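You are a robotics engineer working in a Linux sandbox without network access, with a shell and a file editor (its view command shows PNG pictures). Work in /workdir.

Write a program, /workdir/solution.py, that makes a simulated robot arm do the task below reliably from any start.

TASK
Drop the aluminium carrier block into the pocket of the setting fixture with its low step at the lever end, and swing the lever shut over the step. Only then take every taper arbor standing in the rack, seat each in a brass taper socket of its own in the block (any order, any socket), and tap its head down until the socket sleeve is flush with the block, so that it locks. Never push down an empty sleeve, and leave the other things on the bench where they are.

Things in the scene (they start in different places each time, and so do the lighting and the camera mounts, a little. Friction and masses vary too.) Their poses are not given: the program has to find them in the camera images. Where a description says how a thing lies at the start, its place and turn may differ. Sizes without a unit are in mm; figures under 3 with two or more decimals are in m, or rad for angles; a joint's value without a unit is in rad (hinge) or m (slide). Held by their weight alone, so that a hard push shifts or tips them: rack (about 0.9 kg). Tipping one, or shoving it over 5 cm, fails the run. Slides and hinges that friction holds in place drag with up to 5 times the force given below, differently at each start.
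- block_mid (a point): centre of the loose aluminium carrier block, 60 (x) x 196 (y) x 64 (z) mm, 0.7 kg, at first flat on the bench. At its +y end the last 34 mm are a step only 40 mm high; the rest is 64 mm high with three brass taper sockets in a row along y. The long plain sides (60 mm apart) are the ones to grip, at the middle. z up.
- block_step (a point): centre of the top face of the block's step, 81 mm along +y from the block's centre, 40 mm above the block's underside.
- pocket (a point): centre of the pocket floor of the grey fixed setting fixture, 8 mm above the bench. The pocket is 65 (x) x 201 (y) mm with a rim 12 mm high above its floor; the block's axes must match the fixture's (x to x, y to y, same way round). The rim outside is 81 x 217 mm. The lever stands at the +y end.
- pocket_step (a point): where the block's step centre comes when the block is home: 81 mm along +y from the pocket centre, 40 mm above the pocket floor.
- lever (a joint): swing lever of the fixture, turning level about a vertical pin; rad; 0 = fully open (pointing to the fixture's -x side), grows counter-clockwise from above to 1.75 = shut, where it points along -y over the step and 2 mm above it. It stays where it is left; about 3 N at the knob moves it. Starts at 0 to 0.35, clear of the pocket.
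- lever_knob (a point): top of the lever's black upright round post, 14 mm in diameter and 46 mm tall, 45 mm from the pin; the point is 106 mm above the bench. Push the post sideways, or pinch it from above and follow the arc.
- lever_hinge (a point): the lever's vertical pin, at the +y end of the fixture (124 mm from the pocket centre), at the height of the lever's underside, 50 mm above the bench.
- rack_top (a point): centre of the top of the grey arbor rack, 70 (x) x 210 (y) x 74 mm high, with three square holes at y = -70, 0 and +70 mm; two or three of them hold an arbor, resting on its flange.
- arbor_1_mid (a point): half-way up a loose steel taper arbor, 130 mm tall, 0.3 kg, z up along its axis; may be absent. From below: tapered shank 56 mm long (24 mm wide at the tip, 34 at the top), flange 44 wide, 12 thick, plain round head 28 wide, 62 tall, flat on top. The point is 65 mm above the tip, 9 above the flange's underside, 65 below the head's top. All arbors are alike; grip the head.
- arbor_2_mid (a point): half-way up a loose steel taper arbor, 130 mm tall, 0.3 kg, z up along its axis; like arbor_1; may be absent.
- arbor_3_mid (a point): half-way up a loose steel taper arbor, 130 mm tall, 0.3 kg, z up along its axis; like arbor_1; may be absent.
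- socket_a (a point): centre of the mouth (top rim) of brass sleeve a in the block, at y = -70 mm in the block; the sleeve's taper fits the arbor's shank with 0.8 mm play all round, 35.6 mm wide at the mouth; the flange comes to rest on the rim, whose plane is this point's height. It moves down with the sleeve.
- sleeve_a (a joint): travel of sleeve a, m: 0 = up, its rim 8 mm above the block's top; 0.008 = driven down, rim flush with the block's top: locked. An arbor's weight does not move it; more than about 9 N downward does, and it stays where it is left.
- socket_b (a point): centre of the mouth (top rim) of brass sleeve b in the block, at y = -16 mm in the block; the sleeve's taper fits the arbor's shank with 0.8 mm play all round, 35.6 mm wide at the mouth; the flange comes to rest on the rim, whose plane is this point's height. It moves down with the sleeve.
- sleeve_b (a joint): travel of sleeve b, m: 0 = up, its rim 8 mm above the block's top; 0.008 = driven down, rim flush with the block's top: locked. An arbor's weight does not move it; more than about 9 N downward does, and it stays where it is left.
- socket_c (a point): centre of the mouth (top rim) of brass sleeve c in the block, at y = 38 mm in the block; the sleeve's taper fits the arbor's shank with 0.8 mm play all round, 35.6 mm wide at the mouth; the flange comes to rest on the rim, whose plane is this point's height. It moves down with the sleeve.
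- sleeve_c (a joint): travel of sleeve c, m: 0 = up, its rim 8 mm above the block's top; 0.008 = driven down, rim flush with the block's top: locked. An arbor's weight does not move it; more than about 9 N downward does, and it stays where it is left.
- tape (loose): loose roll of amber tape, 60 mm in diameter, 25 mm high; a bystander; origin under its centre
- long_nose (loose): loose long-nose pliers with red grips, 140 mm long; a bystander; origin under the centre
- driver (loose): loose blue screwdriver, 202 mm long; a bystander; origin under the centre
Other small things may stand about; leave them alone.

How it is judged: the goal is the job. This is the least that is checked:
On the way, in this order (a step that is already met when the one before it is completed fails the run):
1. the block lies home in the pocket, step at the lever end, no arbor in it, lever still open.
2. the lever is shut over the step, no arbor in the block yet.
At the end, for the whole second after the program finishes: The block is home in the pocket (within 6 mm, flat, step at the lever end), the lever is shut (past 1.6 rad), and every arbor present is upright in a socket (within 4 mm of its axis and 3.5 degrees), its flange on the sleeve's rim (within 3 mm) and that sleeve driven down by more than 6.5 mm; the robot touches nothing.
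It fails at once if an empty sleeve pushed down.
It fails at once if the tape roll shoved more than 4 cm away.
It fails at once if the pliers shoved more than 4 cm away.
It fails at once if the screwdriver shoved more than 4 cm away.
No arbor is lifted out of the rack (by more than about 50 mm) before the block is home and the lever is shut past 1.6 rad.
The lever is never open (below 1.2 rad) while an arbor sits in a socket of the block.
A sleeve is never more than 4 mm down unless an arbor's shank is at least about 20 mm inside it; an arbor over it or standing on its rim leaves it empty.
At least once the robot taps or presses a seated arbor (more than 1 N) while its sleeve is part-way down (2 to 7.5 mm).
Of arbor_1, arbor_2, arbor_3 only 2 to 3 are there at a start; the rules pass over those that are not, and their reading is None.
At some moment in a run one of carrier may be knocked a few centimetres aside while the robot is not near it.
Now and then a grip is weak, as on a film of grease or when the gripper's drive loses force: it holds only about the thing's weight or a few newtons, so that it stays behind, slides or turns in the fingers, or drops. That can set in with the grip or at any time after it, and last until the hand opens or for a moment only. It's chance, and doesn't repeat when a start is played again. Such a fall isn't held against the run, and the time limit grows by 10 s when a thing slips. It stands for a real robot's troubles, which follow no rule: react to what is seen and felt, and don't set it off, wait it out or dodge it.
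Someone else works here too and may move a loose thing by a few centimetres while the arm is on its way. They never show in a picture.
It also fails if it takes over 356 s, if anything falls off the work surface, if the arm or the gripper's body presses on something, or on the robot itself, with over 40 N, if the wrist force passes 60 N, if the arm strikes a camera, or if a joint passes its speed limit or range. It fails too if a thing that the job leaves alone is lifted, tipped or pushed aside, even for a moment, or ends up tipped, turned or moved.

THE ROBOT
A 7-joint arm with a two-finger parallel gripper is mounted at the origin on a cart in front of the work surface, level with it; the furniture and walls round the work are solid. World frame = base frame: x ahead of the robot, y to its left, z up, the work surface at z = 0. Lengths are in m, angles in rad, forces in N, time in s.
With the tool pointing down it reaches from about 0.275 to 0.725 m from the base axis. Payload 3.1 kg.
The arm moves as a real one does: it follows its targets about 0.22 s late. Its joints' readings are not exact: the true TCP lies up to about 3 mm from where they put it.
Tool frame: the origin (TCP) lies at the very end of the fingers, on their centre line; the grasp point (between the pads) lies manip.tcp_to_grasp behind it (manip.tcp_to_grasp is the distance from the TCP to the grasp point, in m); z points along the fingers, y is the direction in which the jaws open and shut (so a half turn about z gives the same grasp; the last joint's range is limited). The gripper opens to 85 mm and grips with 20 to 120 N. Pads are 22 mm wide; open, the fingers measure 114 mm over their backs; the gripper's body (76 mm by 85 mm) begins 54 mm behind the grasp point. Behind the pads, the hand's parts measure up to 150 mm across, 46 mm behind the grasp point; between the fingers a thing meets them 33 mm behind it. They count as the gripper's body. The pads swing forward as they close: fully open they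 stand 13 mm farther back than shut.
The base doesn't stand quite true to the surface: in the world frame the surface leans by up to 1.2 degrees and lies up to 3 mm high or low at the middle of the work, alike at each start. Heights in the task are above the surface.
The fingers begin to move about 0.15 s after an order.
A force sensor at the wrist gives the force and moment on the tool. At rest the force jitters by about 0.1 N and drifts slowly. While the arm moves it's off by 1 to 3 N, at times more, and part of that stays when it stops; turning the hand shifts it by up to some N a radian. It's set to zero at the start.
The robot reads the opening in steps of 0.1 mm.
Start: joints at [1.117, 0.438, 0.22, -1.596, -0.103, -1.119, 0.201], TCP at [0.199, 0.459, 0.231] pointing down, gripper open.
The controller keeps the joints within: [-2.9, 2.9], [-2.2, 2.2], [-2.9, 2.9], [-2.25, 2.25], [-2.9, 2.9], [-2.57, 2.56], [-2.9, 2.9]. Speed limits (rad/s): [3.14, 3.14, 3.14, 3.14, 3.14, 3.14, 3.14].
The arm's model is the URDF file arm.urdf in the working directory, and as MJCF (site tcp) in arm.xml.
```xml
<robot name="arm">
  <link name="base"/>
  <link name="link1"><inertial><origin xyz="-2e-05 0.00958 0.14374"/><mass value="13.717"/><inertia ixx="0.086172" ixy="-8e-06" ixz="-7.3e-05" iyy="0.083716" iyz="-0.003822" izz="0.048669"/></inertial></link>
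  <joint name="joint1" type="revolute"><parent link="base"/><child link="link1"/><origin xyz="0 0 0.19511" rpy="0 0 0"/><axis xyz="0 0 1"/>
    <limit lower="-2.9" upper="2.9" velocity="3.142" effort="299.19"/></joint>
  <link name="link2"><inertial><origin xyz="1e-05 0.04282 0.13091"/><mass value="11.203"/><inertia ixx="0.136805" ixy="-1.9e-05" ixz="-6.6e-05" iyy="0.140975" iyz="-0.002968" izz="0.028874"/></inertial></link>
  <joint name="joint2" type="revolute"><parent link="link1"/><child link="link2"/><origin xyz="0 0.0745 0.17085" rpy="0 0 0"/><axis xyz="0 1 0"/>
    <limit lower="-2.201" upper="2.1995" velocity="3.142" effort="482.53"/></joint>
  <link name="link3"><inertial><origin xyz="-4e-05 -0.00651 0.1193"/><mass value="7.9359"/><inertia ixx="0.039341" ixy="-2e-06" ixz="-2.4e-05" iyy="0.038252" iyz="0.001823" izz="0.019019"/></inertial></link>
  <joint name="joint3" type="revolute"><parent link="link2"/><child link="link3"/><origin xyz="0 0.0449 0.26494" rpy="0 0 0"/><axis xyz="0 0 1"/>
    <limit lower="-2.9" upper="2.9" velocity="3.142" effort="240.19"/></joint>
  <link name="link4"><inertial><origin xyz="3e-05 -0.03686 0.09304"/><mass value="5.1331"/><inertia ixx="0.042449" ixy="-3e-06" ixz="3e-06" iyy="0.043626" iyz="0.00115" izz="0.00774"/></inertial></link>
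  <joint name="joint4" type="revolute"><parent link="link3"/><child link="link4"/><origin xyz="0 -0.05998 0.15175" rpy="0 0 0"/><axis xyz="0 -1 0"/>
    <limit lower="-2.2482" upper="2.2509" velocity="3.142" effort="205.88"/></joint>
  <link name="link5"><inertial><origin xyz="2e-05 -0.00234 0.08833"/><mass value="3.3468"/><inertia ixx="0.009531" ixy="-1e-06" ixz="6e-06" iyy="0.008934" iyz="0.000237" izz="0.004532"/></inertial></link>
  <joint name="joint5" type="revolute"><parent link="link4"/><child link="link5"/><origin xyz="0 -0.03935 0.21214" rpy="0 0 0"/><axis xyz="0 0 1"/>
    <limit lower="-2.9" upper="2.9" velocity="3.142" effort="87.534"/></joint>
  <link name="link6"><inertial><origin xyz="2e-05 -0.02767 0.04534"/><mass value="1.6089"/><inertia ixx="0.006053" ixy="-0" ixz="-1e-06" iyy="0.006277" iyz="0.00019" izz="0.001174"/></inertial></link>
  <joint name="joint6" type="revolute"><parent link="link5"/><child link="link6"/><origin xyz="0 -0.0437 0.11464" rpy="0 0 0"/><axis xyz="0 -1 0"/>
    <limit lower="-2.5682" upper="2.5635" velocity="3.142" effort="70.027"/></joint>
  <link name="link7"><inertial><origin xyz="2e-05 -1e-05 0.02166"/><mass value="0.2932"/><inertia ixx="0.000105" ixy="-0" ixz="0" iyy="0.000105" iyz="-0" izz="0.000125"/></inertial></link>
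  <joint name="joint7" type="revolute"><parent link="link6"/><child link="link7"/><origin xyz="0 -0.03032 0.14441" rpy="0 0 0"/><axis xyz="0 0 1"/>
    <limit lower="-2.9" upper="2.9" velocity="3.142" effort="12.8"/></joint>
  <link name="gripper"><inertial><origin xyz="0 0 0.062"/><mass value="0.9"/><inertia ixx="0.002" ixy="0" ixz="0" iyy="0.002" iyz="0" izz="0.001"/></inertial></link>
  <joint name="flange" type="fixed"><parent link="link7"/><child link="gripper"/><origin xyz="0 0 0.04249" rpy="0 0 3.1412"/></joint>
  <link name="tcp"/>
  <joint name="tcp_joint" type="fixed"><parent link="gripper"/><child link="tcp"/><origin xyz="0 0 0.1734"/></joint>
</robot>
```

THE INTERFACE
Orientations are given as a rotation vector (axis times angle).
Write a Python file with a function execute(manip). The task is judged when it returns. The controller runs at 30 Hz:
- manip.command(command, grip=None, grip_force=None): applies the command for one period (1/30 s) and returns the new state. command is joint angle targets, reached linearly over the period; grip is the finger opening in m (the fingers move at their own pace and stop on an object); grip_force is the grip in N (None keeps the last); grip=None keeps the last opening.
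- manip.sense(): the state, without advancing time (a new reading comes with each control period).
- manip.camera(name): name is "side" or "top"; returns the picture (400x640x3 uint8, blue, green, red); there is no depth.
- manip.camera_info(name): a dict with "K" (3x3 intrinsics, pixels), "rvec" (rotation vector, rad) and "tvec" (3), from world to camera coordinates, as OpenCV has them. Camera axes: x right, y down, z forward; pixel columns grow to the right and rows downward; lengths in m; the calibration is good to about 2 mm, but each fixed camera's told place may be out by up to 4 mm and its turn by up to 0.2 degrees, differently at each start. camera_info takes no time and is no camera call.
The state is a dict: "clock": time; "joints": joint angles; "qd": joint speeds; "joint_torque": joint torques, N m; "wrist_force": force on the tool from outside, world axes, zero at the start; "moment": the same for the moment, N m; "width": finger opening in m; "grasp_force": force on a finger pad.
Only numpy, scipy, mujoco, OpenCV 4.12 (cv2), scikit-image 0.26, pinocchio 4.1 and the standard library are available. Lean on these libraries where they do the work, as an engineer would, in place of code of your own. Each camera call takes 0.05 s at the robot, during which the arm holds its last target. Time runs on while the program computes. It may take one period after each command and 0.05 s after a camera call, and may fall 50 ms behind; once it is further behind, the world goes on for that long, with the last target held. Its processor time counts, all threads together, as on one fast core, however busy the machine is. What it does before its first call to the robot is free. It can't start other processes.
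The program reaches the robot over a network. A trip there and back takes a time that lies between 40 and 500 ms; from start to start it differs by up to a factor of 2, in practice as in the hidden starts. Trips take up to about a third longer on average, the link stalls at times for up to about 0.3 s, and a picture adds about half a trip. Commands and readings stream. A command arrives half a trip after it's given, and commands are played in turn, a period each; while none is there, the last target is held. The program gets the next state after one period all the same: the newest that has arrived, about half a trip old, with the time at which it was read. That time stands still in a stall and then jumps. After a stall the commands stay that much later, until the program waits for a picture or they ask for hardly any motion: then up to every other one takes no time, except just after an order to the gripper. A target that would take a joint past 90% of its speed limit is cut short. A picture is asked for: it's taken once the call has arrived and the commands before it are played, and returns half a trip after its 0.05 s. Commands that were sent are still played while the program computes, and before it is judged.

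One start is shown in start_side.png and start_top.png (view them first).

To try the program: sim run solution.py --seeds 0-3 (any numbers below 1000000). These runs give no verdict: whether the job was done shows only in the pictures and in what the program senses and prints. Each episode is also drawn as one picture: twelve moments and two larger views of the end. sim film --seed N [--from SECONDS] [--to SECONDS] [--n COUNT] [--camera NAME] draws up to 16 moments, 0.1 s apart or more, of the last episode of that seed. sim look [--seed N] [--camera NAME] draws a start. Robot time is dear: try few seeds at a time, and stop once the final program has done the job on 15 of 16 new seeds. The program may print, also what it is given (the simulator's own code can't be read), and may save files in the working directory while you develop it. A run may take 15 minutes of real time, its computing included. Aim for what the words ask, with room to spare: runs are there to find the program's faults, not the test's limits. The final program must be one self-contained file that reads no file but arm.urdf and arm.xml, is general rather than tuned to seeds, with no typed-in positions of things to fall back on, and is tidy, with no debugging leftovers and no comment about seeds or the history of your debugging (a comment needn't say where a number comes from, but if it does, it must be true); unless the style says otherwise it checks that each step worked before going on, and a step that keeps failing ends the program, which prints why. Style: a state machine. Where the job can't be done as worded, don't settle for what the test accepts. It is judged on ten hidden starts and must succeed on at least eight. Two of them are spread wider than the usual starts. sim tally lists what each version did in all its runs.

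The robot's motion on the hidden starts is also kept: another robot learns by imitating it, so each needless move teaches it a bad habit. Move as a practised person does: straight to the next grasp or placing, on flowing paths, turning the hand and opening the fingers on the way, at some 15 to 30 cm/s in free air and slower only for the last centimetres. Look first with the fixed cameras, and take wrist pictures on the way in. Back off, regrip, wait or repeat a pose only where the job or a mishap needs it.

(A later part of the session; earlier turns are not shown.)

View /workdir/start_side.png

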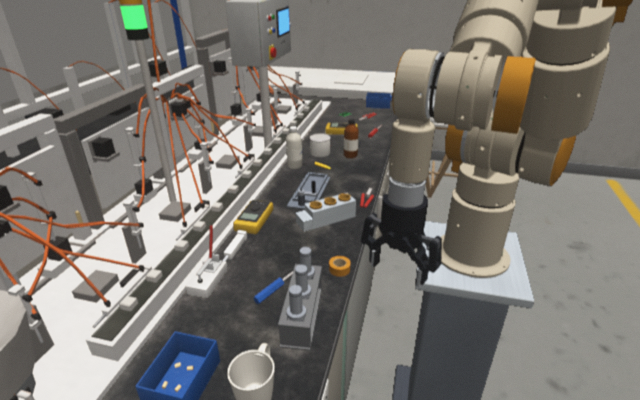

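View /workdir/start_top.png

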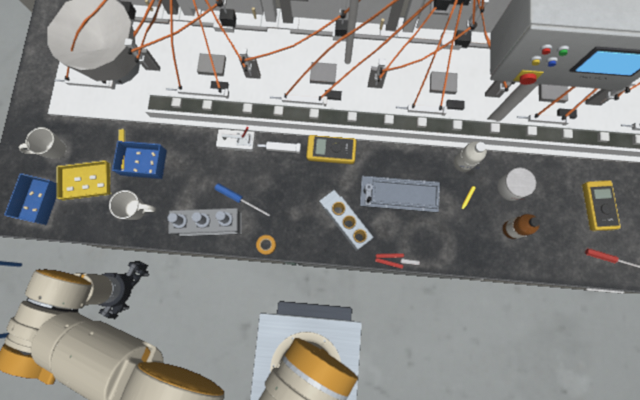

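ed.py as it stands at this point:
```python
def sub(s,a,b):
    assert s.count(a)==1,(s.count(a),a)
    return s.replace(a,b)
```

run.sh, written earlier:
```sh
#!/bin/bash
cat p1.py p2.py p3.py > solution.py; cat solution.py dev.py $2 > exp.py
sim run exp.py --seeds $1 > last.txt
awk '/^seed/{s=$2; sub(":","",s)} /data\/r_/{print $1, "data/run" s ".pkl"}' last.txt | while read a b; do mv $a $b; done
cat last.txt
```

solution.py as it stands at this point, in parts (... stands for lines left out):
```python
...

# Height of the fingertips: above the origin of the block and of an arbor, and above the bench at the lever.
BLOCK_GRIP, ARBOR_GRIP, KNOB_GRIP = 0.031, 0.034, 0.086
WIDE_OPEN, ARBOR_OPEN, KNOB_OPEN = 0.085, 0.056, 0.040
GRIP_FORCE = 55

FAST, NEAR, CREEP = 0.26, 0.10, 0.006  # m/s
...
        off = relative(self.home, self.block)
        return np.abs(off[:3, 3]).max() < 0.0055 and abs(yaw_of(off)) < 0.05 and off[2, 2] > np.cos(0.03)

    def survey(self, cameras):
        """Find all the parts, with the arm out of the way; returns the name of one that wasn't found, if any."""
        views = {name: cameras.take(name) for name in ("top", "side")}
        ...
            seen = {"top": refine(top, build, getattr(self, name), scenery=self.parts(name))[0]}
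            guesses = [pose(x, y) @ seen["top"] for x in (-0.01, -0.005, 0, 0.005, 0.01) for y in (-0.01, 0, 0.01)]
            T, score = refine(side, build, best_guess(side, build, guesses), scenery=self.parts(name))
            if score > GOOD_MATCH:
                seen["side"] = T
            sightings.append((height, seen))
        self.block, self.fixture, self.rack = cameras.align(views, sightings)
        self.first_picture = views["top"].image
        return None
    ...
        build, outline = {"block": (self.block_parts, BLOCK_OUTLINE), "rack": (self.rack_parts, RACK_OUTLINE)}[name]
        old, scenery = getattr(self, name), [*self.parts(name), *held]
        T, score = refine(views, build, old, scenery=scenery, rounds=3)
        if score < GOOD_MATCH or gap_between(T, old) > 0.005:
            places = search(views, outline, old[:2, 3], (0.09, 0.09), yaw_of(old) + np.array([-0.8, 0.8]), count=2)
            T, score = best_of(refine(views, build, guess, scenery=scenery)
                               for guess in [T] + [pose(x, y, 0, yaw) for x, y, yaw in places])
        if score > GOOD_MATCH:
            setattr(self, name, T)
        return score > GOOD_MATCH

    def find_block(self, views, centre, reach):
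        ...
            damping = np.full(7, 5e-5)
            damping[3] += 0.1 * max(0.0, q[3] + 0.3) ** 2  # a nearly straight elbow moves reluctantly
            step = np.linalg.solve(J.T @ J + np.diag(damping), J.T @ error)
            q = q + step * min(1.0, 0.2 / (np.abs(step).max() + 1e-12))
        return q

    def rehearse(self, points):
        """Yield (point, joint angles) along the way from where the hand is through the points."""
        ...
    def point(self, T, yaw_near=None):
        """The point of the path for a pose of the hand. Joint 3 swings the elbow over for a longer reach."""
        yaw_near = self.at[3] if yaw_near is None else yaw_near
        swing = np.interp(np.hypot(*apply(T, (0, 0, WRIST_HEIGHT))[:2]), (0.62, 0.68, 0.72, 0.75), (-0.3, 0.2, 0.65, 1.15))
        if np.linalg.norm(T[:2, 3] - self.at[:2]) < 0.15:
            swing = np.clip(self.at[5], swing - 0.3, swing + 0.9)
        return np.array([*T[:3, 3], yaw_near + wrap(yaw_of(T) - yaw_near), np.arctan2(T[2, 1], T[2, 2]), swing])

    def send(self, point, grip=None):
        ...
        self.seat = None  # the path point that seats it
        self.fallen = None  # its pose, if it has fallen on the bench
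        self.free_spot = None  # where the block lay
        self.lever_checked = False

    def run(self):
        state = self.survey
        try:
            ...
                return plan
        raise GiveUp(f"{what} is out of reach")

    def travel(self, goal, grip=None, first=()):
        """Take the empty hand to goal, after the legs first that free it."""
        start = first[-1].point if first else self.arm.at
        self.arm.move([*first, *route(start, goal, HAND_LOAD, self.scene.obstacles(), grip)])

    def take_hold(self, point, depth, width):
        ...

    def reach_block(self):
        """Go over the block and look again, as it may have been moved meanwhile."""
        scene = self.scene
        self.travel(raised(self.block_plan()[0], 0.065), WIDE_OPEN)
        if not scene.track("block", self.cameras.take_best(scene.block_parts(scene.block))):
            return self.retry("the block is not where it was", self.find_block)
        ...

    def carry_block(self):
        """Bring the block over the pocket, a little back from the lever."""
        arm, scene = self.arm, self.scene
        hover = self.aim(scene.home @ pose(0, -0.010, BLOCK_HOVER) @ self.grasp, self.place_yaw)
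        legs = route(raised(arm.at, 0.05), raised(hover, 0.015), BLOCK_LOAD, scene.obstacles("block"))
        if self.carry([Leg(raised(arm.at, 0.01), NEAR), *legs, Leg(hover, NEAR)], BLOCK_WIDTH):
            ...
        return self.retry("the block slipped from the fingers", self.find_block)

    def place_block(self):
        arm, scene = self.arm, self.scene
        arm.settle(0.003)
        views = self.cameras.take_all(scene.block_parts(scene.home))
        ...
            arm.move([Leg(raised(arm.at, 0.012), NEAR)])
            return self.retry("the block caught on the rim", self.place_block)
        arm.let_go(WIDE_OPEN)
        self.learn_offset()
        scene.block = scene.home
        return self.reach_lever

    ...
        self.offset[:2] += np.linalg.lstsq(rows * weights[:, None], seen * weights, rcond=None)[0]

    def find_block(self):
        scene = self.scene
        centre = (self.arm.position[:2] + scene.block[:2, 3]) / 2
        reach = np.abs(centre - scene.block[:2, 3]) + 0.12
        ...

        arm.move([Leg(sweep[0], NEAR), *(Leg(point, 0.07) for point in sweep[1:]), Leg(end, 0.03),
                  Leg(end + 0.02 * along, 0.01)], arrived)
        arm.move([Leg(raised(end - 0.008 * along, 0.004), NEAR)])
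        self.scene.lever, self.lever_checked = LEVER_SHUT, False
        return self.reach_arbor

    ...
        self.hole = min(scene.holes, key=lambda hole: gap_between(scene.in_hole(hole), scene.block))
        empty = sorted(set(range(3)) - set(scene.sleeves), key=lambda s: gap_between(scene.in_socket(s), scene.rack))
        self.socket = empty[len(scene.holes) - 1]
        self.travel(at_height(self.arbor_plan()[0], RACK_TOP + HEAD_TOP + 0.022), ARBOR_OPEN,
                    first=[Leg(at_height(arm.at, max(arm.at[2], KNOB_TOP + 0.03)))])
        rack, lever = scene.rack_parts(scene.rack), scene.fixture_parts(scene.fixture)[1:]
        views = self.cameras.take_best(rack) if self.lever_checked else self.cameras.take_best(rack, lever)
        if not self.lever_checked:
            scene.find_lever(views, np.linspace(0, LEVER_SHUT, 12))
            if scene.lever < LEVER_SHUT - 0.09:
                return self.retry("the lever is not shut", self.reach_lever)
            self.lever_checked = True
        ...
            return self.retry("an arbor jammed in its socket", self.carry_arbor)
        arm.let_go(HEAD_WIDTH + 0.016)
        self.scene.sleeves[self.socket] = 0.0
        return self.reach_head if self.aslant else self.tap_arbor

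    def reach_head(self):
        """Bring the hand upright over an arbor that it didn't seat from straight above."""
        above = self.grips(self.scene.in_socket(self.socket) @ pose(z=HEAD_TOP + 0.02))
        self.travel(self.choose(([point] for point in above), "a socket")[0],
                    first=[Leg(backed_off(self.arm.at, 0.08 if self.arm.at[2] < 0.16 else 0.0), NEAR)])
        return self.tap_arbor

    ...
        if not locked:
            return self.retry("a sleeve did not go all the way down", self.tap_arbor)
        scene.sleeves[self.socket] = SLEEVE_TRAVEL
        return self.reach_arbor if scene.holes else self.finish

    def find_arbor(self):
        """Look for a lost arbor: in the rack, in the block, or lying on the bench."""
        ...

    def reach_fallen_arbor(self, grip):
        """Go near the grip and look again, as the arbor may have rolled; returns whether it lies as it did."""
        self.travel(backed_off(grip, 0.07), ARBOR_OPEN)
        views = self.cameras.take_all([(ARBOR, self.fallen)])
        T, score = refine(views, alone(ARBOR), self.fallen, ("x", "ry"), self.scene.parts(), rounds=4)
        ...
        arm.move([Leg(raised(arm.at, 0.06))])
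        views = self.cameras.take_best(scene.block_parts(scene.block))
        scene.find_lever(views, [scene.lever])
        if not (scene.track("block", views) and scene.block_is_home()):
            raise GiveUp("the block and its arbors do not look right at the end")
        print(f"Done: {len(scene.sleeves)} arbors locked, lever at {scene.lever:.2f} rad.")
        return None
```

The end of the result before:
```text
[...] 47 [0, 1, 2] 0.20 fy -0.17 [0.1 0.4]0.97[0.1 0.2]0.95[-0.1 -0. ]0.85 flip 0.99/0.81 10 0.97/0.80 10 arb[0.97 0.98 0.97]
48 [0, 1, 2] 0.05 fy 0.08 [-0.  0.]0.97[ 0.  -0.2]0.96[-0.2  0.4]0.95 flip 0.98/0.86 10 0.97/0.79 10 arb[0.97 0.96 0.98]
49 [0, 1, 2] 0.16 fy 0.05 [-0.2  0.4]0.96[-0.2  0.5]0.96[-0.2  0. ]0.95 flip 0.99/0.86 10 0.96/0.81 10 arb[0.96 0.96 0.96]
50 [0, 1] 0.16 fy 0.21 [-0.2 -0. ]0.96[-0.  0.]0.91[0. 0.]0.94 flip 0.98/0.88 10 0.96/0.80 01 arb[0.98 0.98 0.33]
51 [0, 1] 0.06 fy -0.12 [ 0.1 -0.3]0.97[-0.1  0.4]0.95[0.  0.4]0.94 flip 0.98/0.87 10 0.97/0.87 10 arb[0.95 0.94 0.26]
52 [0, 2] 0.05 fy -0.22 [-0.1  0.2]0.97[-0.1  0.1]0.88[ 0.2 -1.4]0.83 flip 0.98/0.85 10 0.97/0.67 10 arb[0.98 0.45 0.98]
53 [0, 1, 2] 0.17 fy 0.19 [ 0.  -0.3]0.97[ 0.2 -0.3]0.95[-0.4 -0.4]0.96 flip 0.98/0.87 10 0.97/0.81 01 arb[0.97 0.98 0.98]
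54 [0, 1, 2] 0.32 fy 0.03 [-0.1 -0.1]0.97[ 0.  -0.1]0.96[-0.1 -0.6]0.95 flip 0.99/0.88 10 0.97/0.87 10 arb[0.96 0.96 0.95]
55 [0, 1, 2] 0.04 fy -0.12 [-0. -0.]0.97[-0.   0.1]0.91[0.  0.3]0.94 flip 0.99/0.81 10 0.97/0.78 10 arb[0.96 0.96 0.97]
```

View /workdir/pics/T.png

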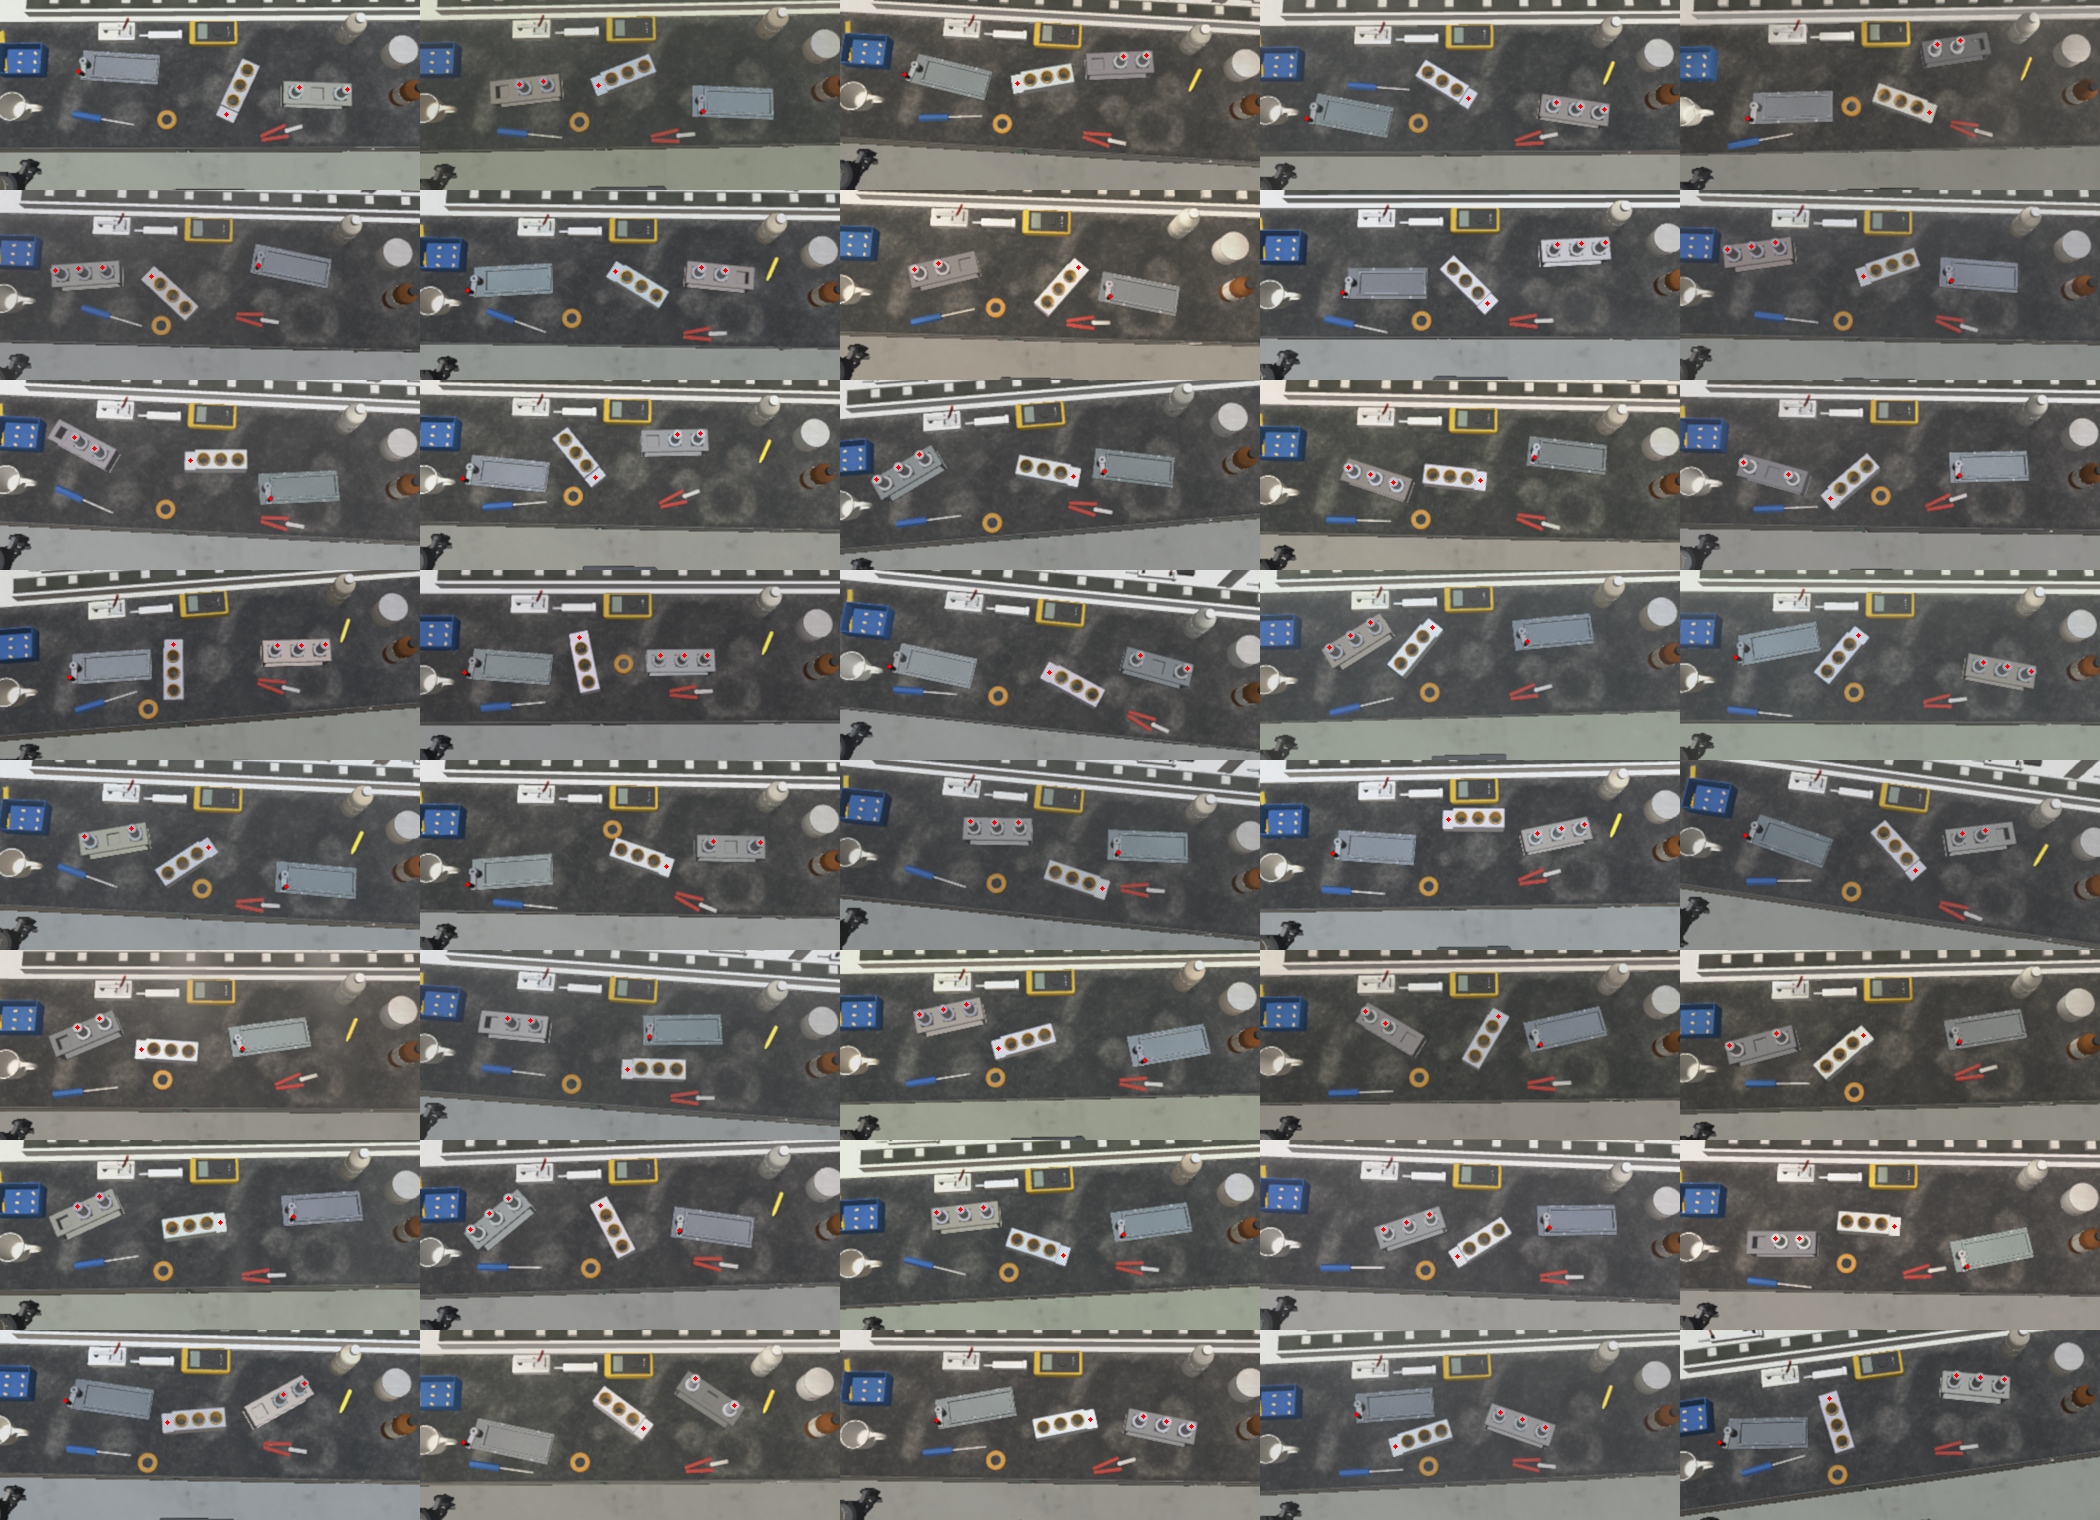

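```bash
cd /workdir; python - <<'E'
from ed import sub
s=open('p1.py').read()
s=sub(s,"        if score < GOOD_MATCH or gap_between(T, old) > 0.005:","        if score < SURE_MATCH or gap_between(T, old) > 0.005:")
s=sub(s,'''        if score > GOOD_MATCH:
            setattr(self, name, T)
        return score > GOOD_MATCH
''','''        seen = score > (GOOD_MATCH if gap_between(T, old) > 0.005 else FAIR_MATCH)
        if seen:
            setattr(self, name, T)
        return seen
''')
open('p1.py','w').write(s)
s=open('p2.py').read()
a=s.index("        swing = np.interp(");b=s.index("        return np.array([*T[:3, 3], yaw_near")
s=s[:a]+'''        radius = np.hypot(*apply(T, (0, 0, WRIST_HEIGHT))[:2])
        least, swing = np.interp(np.hypot(radius, (T[2, 3], 0.26)), (0.69, 0.72, 0.755, 0.785), (-0.3, 0.15, 0.65, 1.2))
        if np.linalg.norm(T[:2, 3] - self.at[:2]) < 0.15:  # on a short way the elbow stays where it is, if it can
            swing = np.clip(self.at[5], least, swing + 0.9)
'''+s[b:]
s=sub(s,"            q = q + step * min(1.0, 0.2 / (np.abs(step).max() + 1e-12))\n","            q = q + step * min(1.0, 0.2 / (np.abs(step).max() + 1e-12))\n            q[3] = min(q[3], -0.12)\n")
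open('p2.py','w').write(s)
s=open('p3.py').read()
s=sub(s,'''    def travel(self, goal, grip=None, first=()):
        """Take the empty hand to goal, after the legs first that free it."""
        start = first[-1].point if first else self.arm.at
''','''    def travel(self, goal, grip=None):
        """Take the empty hand out of where it is and on to goal, in one motion."""
        first, self.way_out = self.way_out, []
        start = first[-1].point if first else self.arm.at
''')
s=sub(s,"        self.lever_checked = False\n\n","        self.way_out = []  # legs that free the hand before it next travels\n        self.lever_checked = False\n\n")
s=sub(s,"        self.learn_offset()\n","        self.way_out = [Leg(raised(arm.at, 0.06))]\n        self.learn_offset()\n")
s=sub(s,'''        arm, scene = self.arm, self.scene
        self.travel(at_height(self.lever_sweep()[0], KNOB_TOP + 0.02), KNOB_OPEN,
                    first=[Leg(at_height(arm.at, max(arm.at[2], 0.1)))])
''','''        """Go over the knob and check that the block lies home."""
        scene = self.scene
        self.travel(at_height(self.lever_sweep()[0], KNOB_TOP + 0.02), KNOB_OPEN)
''')
s=sub(s,"        arm.move([Leg(raised(end - 0.008 * along, 0.004), NEAR)])\n","        eased = end - 0.006 * along\n        self.way_out = [Leg(raised(eased, 0.003), NEAR / 2), Leg(at_height(eased, KNOB_TOP + 0.03))]\n")
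s=sub(s,''', ARBOR_OPEN,
                    first=[Leg(at_height(arm.at, max(arm.at[2], KNOB_TOP + 0.03)))])''',", ARBOR_OPEN)")
s=sub(s,'''        arm, scene = self.arm, self.scene
        self.hole = min''','''        scene = self.scene
        self.hole = min''')
s=sub(s,'''"a socket")[0],
                    first=[Leg(backed_off(self.arm.at, 0.08 if self.arm.at[2] < 0.16 else 0.0), NEAR)])''','''"a socket")[0])''')
s=sub(s,'''        return self.reach_head if self.aslant else self.tap_arbor
''','''        if self.aslant:
            self.way_out = [Leg(backed_off(arm.at, 0.08), NEAR)]
            return self.reach_head
        return self.tap_arbor
''')
s=sub(s,'''        return self.reach_arbor if scene.holes else self.finish
''','''        self.way_out = [Leg(raised(arm.at, 0.005), NEAR / 2)]
        return self.reach_arbor if scene.holes else self.finish
''')
s=sub(s,'''        if not (scene.track("block", views) and scene.block_is_home()):
            raise GiveUp("the block and its arbors do not look right at the end")''','''        if not (scene.track("block", views) and scene.block_is_home() and scene.lever_is_shut()):
            raise GiveUp("the block or the lever does not look right at the end")
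        if any(scene.arbor_match(views, scene.in_socket(socket)) < FAIR_MATCH for socket in scene.sleeves):
            raise GiveUp("an arbor does not look right at the end")''')
s=sub(s,"if scene.lever < LEVER_SHUT - 0.09:","if not scene.lever_is_shut():")
open('p3.py','w').write(s)
s=open('p1.py').read()
s=sub(s,"    def survey(self, cameras):","    def lever_is_shut(self):\n        return self.lever > LEVER_SHUT - 0.09\n\n    def survey(self, cameras):")
open('p1.py','w').write(s)
E
OMP_NUM_THREADS=1 python t7.py | grep -i -E "reach|missing"; cat p1.py p2.py p3.py > solution.py; awk 'length>120{print FILENAME":"FNR": "$0}' p1.py p2.py p3.py; time ./run.sh 44-47 | grep -v -E "grip_arbor|carry_|survey"
```

```text
46 unreach [ 0.57 -0.45  0.22  0.05  0.    0.42] [-0.66  1.14  0.47 -0.22 -0.42 -1.8  -2.18]
p1.py:216:         return np.linalg.norm((T[:3, :3] @ eye)[:2]) - shape.lead, polygons.reshape(-1, Shape.SIDES, 2), shape.labels[seen].tolist()
p1.py:402:         return [self.take(name) for name in sorted({"top" if self.top_sees(parts, 0.8) else "side" for parts in subjects})]
p1.py:483:             found += [(self.block @ pose(y=y), 0.040, self.block[2, 3] + SOCKET_RIM) for y in (-0.07, -0.02, 0.03, 0.07)]
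p1.py:534:         T, self.lever, _ = best_of((T, angle, score + match(views, [(LEVER, self.lever_pose(angle, T))], [(FIXTURE, T)]))
p1.py:593:             T, score = best_of([(T, score), refine(views, alone(BLOCK), guess, ("x", "z", "yaw", "rx") + ("y",) * stereo, scenery)])
p1.py:607:             guess = best_guess(views[-1:], alone(ARBOR), [upright @ pose(z=z) for z in np.arange(-0.036, 0.012, 0.004)], scenery)
p2.py:53:             points = np.roll([(h, radius * np.cos(a), radius * np.sin(a)) for h in (start, end) for a in angles], axis, 1)
p2.py:54:             hulls.append(apply(np.linalg.inv(BENCH), points @ self.data.xmat[link].reshape(3, 3).T + self.data.xpos[link]))
p2.py:126:         path = np.transpose([np.convolve(np.interp(ticks, times, c), self.BLEND, "valid") for c in np.transpose(points)])
p3.py:378:         arm.creep_down(flush - 0.008, 0.01, lambda: push() > SAFE_PUSH - 15 or arm.at[2] < bottom - push() / ARM_STIFFNESS)
p3.py:397:         for views in self.looks(self.arm.position[:2], (0.12, 0.2)) if nearby else self.looks(scene.WORK_CENTRE, (0.15, 0.45)):
p3.py:403:                 if any(scene.arbor_match(views, scene.in_socket(socket) @ pose(z=-down)) > SURE_MATCH for down in (0.002, 0.007)):
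p3.py:424:                     if has_room(seat, obstacles) and self.arm.can_reach([grip, at_height(grip, 0.22), raised(seat, 0.13), seat]):
seed 44: ran (53.04 s, 1.03 s of it while the program computed)
  peaks (forces smoothed over 0.04 s; joint_speed as a share of its limit): {'wrist_N': 22.06, 'joint_speed': 0.55}; upsets: ['carrier knocked at 18.9 s']
  printed:
          fit 1 xyyaw [0.2 0.2 0. ] [ 0. -0. -0.] 0.97
      0.5 reach_block Fmax 4 z 96.0 lever 0.17
      4.4 grip_block Fmax 15 z 31.0 lever 0.17
          fit 1 xyyawrx [1.1 2.3 0. ] [-0.5 -0.   0.1] 0.96
      8.6 place_block Fmax 12 z 40.6 lever 0.17
          fit 1 xyyaw [ 1.4 -1.3  0. ] [0.  0.  0.2] 0.96
      13.1 reach_lever Fmax 4 z 126.0 lever 0.17
      15.1 shut_lever Fmax 18 z 86.0 lever 1.75
          fit 2 xyyaw [ 0.1 -0.1  0. ] [ 0. -0. -0.] 0.96
      17.7 reach_arbor Fmax 16 z 170.0 lever 1.75
          fit 1 xyyaw [-3.9 -1.1  0. ] [ 0.   0.  -0.1] 0.96
          fit 1 xy [0.9 4.9 0. ] [-0.  0. -0.] 0.84
      26.5 enter_socket Fmax 4 z 164.0 lever 1.75
      29.1 seat_arbor Fmax 6 z 113.5 lever 1.75
      31.0 tap_arbor Fmax 17 z 146.6 lever 1.75
          fit 1 xyyaw [0.5 0.2 0. ] [ 0.  -0.  -0.1] 0.96
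      34.6 reach_arbor Fmax 20 z 170.0 lever 1.75
          fit 1 xyyaw [-0.3 -0.5  0. ] [0.  0.  0.1] 0.96
          fit 1 xy [0.7 3.9 0. ] [-0. -0. -0.] 0.91
      43.0 enter_socket Fmax 5 z 164.0 lever 1.75
      45.6 seat_arbor Fmax 14 z 113.5 lever 1.75
      47.5 tap_arbor Fmax 16 z 146.7 lever 1.75
          fit 1 xyyaw [0.  0.2 0. ] [0.  0.  0.1] 0.96
          fit 1 xy [0.3 0.1 0. ] [ 0.  0. -0.] 0.97
          fit 1 xy [0.  0.6 0. ] [ 0.  0. -0.] 0.97
    Done: 2 arbors locked, lever at 1.74 rad.
      50.6 finish Fmax 23 z 206.7 lever 1.74
    data/r_1799220026264916241.pkl
seed 45: ran (55.53 s, 1.18 s of it while the program computed)
  peaks (forces smoothed over 0.04 s; joint_speed as a share of its limit): {'wrist_N': 20.54, 'joint_speed': 0.53}; upsets: ['carrier knocked at 37.2 s']
  printed:
          fit 1 xyyaw [-0.1 -0.2  0. ] [ 0. -0.  0.] 0.95
      0.6 reach_block Fmax 5 z 96.0 lever 0.17
      3.7 grip_block Fmax 20 z 31.0 lever 0.17
          fit 1 xyyawrx [4.5 3.7 0. ] [ 0.4 -0.  -0.4] 0.93
      8.3 place_block Fmax 15 z 40.2 lever 0.17
          fit 1 xyyaw [ 1.7 -3.3  0. ] [0.  0.  0.7] 0.91
      12.9 reach_lever Fmax 3 z 126.0 lever 0.17
      14.9 shut_lever Fmax 13 z 86.0 lever 1.75
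          fit 2 xyyaw [ 0.  -0.2  0. ] [ 0.  0. -0.] 0.90
      17.5 reach_arbor Fmax 11 z 170.0 lever 1.75
          fit 1 xyyaw [-0.3 -0.3  0. ] [ 0.   0.  -0.4] 0.94
          fit 1 xy [0.4 0.1 0. ] [0. 0. 0.] 0.80
      26.5 enter_socket Fmax 3 z 164.0 lever 1.75
      29.0 seat_arbor Fmax 12 z 113.5 lever 1.75
      30.9 tap_arbor Fmax 17 z 146.6 lever 1.75
          fit 1 xyyaw [-3.1 -0.4  0. ] [ 0.   0.  -2.2] 0.85
      34.7 reach_arbor Fmax 21 z 170.0 lever 1.75
          fit 1 xyyaw [ 0.5 -0.7  0. ] [ 0.   0.  -0.6] 0.94
          fit 1 xy [2.4 3.1 0. ] [-0. -0.  0.] 0.78
          fit 1 xz [ 3.4  0.  14.9] [0. 0. 0.] 0.72
      44.5 enter_socket Fmax 4 z 172.7 lever 1.75
      48.0 seat_arbor Fmax 5 z 126.7 lever 1.75
      49.8 tap_arbor Fmax 17 z 146.6 lever 1.75
          fit 1 xyyaw [-0.4  0.8  0. ] [0.  0.  0.4] 0.93
          fit 1 xy [0.2 1.7 0. ] [ 0.  0. -0.] 0.94
          fit 1 xy [0.1 0.4 0. ] [ 0.  0. -0.] 0.90
    Done: 2 arbors locked, lever at 1.75 rad.
      53.1 finish Fmax 21 z 206.6 lever 1.75
    data/r_1799220033034769892.pkl
seed 46: ran (76.09 s, 2.94 s of it while the program computed)
  peaks (forces smoothed over 0.04 s; joint_speed as a share of its limit): {'wrist_N': 22.36, 'joint_speed': 0.49}; upsets: ['carrier knocked at 38.7 s']
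  printed:
          fit 1 xyyaw [-0. -0.  0.] [ 0. -0. -0.] 0.97
      0.6 reach_block Fmax 3 z 96.0 lever 0.05
      4.5 grip_block Fmax 19 z 31.0 lever 0.05
          fit 1 xyyawrx [ 3.  -3.4  0. ] [-2.3  0.  -0.6] 0.96
      9.4 place_block Fmax 10 z 47.0 lever 0.05
          fit 1 xyyaw [  3.9 -12.    0. ] [0.  0.  0.5] 0.91
          fit 1 xyyaw [ 0.9 -4.3  0. ] [ 0.   0.  -0.8] 0.95
          fit 1 xyyaw [-3.1 -2.4  0. ] [ 0.   0.  -2.5] 0.95
          fit 1 xyyaw [ 1.  -5.4  0. ] [0.  0.  4.1] 0.59
    14.8 s: the block is not home.
      12.9 reach_lever Fmax 4 z 126.0 lever 0.05
          fit 2 xyzyawrxry [ 15.9 -10.9   7.7] [-9.  -8.9  9.6] 0.46
          fit 2 xyzyawrxry [-1.3  3.6  9.7] [ 2.9 -0.8  0.6] 0.96
          fit 2 xyzyawrxry [-1.   7.5  9.3] [ 2.8 -0.6  0.6] 0.96
          fit 2 xyzyawrxry [  0.1 -10.9   5.5] [-5.8  2.6  1.3] 0.78
      14.8 find_block Fmax 3 z 220.0 lever 0.05
          fit 1 xyyaw [ 0.2 -0.6  0. ] [ 0.  0. -0.] 0.96
      19.5 reach_block Fmax 4 z 110.2 lever 0.05
      22.4 grip_block Fmax 11 z 45.2 lever 0.05
          fit 1 xyyawrx [-0.  -1.9  0. ] [-0.7  0.  -0.2] 0.96
    28.4 s: the block caught on the rim.
      25.2 place_block Fmax 10 z 60.8 lever 0.05
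          fit 1 xyyawrx [-0.7  4.   0. ] [ 0.9 -0.  -0.1] 0.95
      28.4 place_block Fmax 10 z 41.6 lever 0.05
          fit 1 xyyaw [ 2.5 -1.   0. ] [0.  0.  1.2] 0.95
      32.9 reach_lever Fmax 4 z 126.0 lever 0.05
      34.8 shut_lever Fmax 11 z 86.0 lever 1.75
          fit 2 xyyaw [0.  0.1 0. ] [0. 0. 0.] 0.93
      37.5 reach_arbor Fmax 14 z 170.0 lever 1.75
          fit 1 xyyaw [0.1 0.1 0. ] [ 0.   0.  -0.8] 0.96
          fit 1 xy [-0.8  4.2  0. ] [ 0. -0.  0.] 0.82
      47.0 enter_socket Fmax 4 z 164.0 lever 1.75
      49.8 seat_arbor Fmax 11 z 113.5 lever 1.75
      51.7 tap_arbor Fmax 16 z 146.5 lever 1.75
          fit 1 xyyaw [-2.  -0.2  0. ] [ 0.   0.  -1.6] 0.91
      55.7 reach_arbor Fmax 23 z 170.0 lever 1.75
          fit 1 xyyaw [-0.1 -0.   0. ] [ 0.   0.  -0.2] 0.96
          fit 1 xy [-0.6  1.5  0. ] [-0. -0. -0.] 0.88
      65.4 enter_socket Fmax 4 z 164.0 lever 1.75
      68.0 seat_arbor Fmax 10 z 113.5 lever 1.75
      69.9 tap_arbor Fmax 17 z 146.6 lever 1.75
          fit 1 xyyaw [ 0.1 -0.6  0. ] [0. 0. 0.] 0.97
          fit 1 xy [-0.1 -0.4  0. ] [0. 0. 0.] 0.97
          fit 1 xy [-0.1 -0.   0. ] [0. 0. 0.] 0.97
    Done: 2 arbors locked, lever at 1.76 rad.
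      73.6 finish Fmax 21 z 206.6 lever 1.76
    data/r_1799220082414199220.pkl
seed 47: ran (75.45 s, 2.03 s of it while the program computed)
  peaks (forces smoothed over 0.04 s; joint_speed as a share of its limit): {'wrist_N': 22.48, 'joint_speed': 0.55}; upsets: ['carrier knocked at 45.7 s']
  printed:
          fit 1 xyyaw [-0.4  0.3  0. ] [ 0.  -0.  -0.2] 0.97
      0.4 reach_block Fmax 4 z 96.0 lever 0.20
      4.0 grip_block Fmax 39 z 31.0 lever 0.20
          fit 1 xyyawrx [-2.5  6.6  0. ] [-0.5 -0.   0.5] 0.96
    10.7 s: the block caught on the rim.
      8.2 place_block Fmax 11 z 64.8 lever 0.20
          fit 1 xyyawrx [-0.7  1.1  0. ] [-0.2  0.  -0.2] 0.94
    12.8 s: the block caught on the rim.
      10.7 place_block Fmax 11 z 65.2 lever 0.20
          fit 1 xyyawrx [ 0.1 -0.9  0. ] [-0.3  0.  -0.3] 0.94
      12.8 place_block Fmax 11 z 41.6 lever 0.20
          fit 1 xyyaw [ 2. -1.  0.] [ 0.  0. -0.] 0.93
      16.9 reach_lever Fmax 4 z 126.0 lever 0.20
      18.9 shut_lever Fmax 24 z 86.0 lever 1.75
          fit 2 xyyaw [-0.1 -0.   0. ] [ 0.  0. -0.] 0.87
      21.6 reach_arbor Fmax 21 z 170.0 lever 1.75
          fit 1 xyyaw [0.1 0.  0. ] [0.  0.  0.3] 0.95
          fit 1 xy [0.8 8.2 0. ] [0. 0. 0.] 0.88
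          fit 1 xz [3.8 0.  0.7] [0. 0. 0.] 0.87
      30.8 enter_socket Fmax 5 z 162.9 lever 1.75
      34.2 seat_arbor Fmax 5 z 116.9 lever 1.75
      36.0 tap_arbor Fmax 16 z 146.8 lever 1.75
          fit 1 xyyaw [-0.2 -0.1  0. ] [ 0.   0.  -0.2] 0.84
          fit 1 xyyaw [-0. -0.  0.] [ 0.  0. -0.] 0.84
          fit 1 xyyaw [2.6 0.2 0. ] [0.  0.  0.7] 0.84
          fit 1 xyyaw [0.8 1.8 0. ] [ 0.   0.  -0.9] 0.28
      39.4 reach_arbor Fmax 19 z 170.0 lever 1.75
          fit 1 xyyaw [0.3 0.4 0. ] [ 0.   0.  -0.1] 0.94
          fit 1 xy [-0.3  6.2 -0. ] [-0. -0. -0.] 0.90
      48.7 enter_socket Fmax 5 z 164.0 lever 1.75
      51.1 seat_arbor Fmax 13 z 113.5 lever 1.75
      53.0 tap_arbor Fmax 16 z 146.8 lever 1.75
          fit 1 xyyaw [-1.2 -0.4  0. ] [ 0.   0.  -0.2] 0.81
          fit 1 xyyaw [-0. -0.  0.] [ 0.  0. -0.] 0.81
          fit 1 xyyaw [ 1.6 -0.1  0. ] [0.  0.  0.7] 0.81
          fit 1 xyyaw [ 3.4 -5.4  0. ] [ 0.   0.  -0.2] 0.26
      56.1 reach_arbor Fmax 20 z 170.0 lever 1.75
          fit 1 xyyaw [ 0.1 -0.6  0. ] [ 0.   0.  -0.1] 0.94
          fit 1 xy [-0.3  5.4  0. ] [ 0.  0. -0.] 0.91
      65.5 enter_socket Fmax 4 z 164.0 lever 1.75
      68.2 seat_arbor Fmax 15 z 113.5 lever 1.75
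      70.0 tap_arbor Fmax 17 z 146.7 lever 1.75
          fit 1 xyyaw [-0.1  0.2  0. ] [ 0.  0. -0.] 0.95
          fit 1 xy [-0.   0.1  0. ] [ 0.  0. -0.] 0.94
          fit 1 xy [-0.3  0.9  0. ] [ 0.  0. -0.] 0.94
          fit 1 xy [0.3 0.1 0. ] [ 0.  0. -0.] 0.95
    Done: 3 arbors locked, lever at 1.75 rad.
      73.1 finish Fmax 21 z 206.7 lever 1.75
    data/r_1799220090282266924.pkl
seed 44 drawn, picture: /workdir/pics/film_81_44.png
seed 45 drawn, picture: /workdir/pics/film_81_45.png
seed 46 drawn, picture: /workdir/pics/film_81_46.png
seed 47 drawn, picture: /workdir/pics/film_81_47.png
4 run

real	3m16.197s
user	0m0.076s
sys	0m0.015s
```

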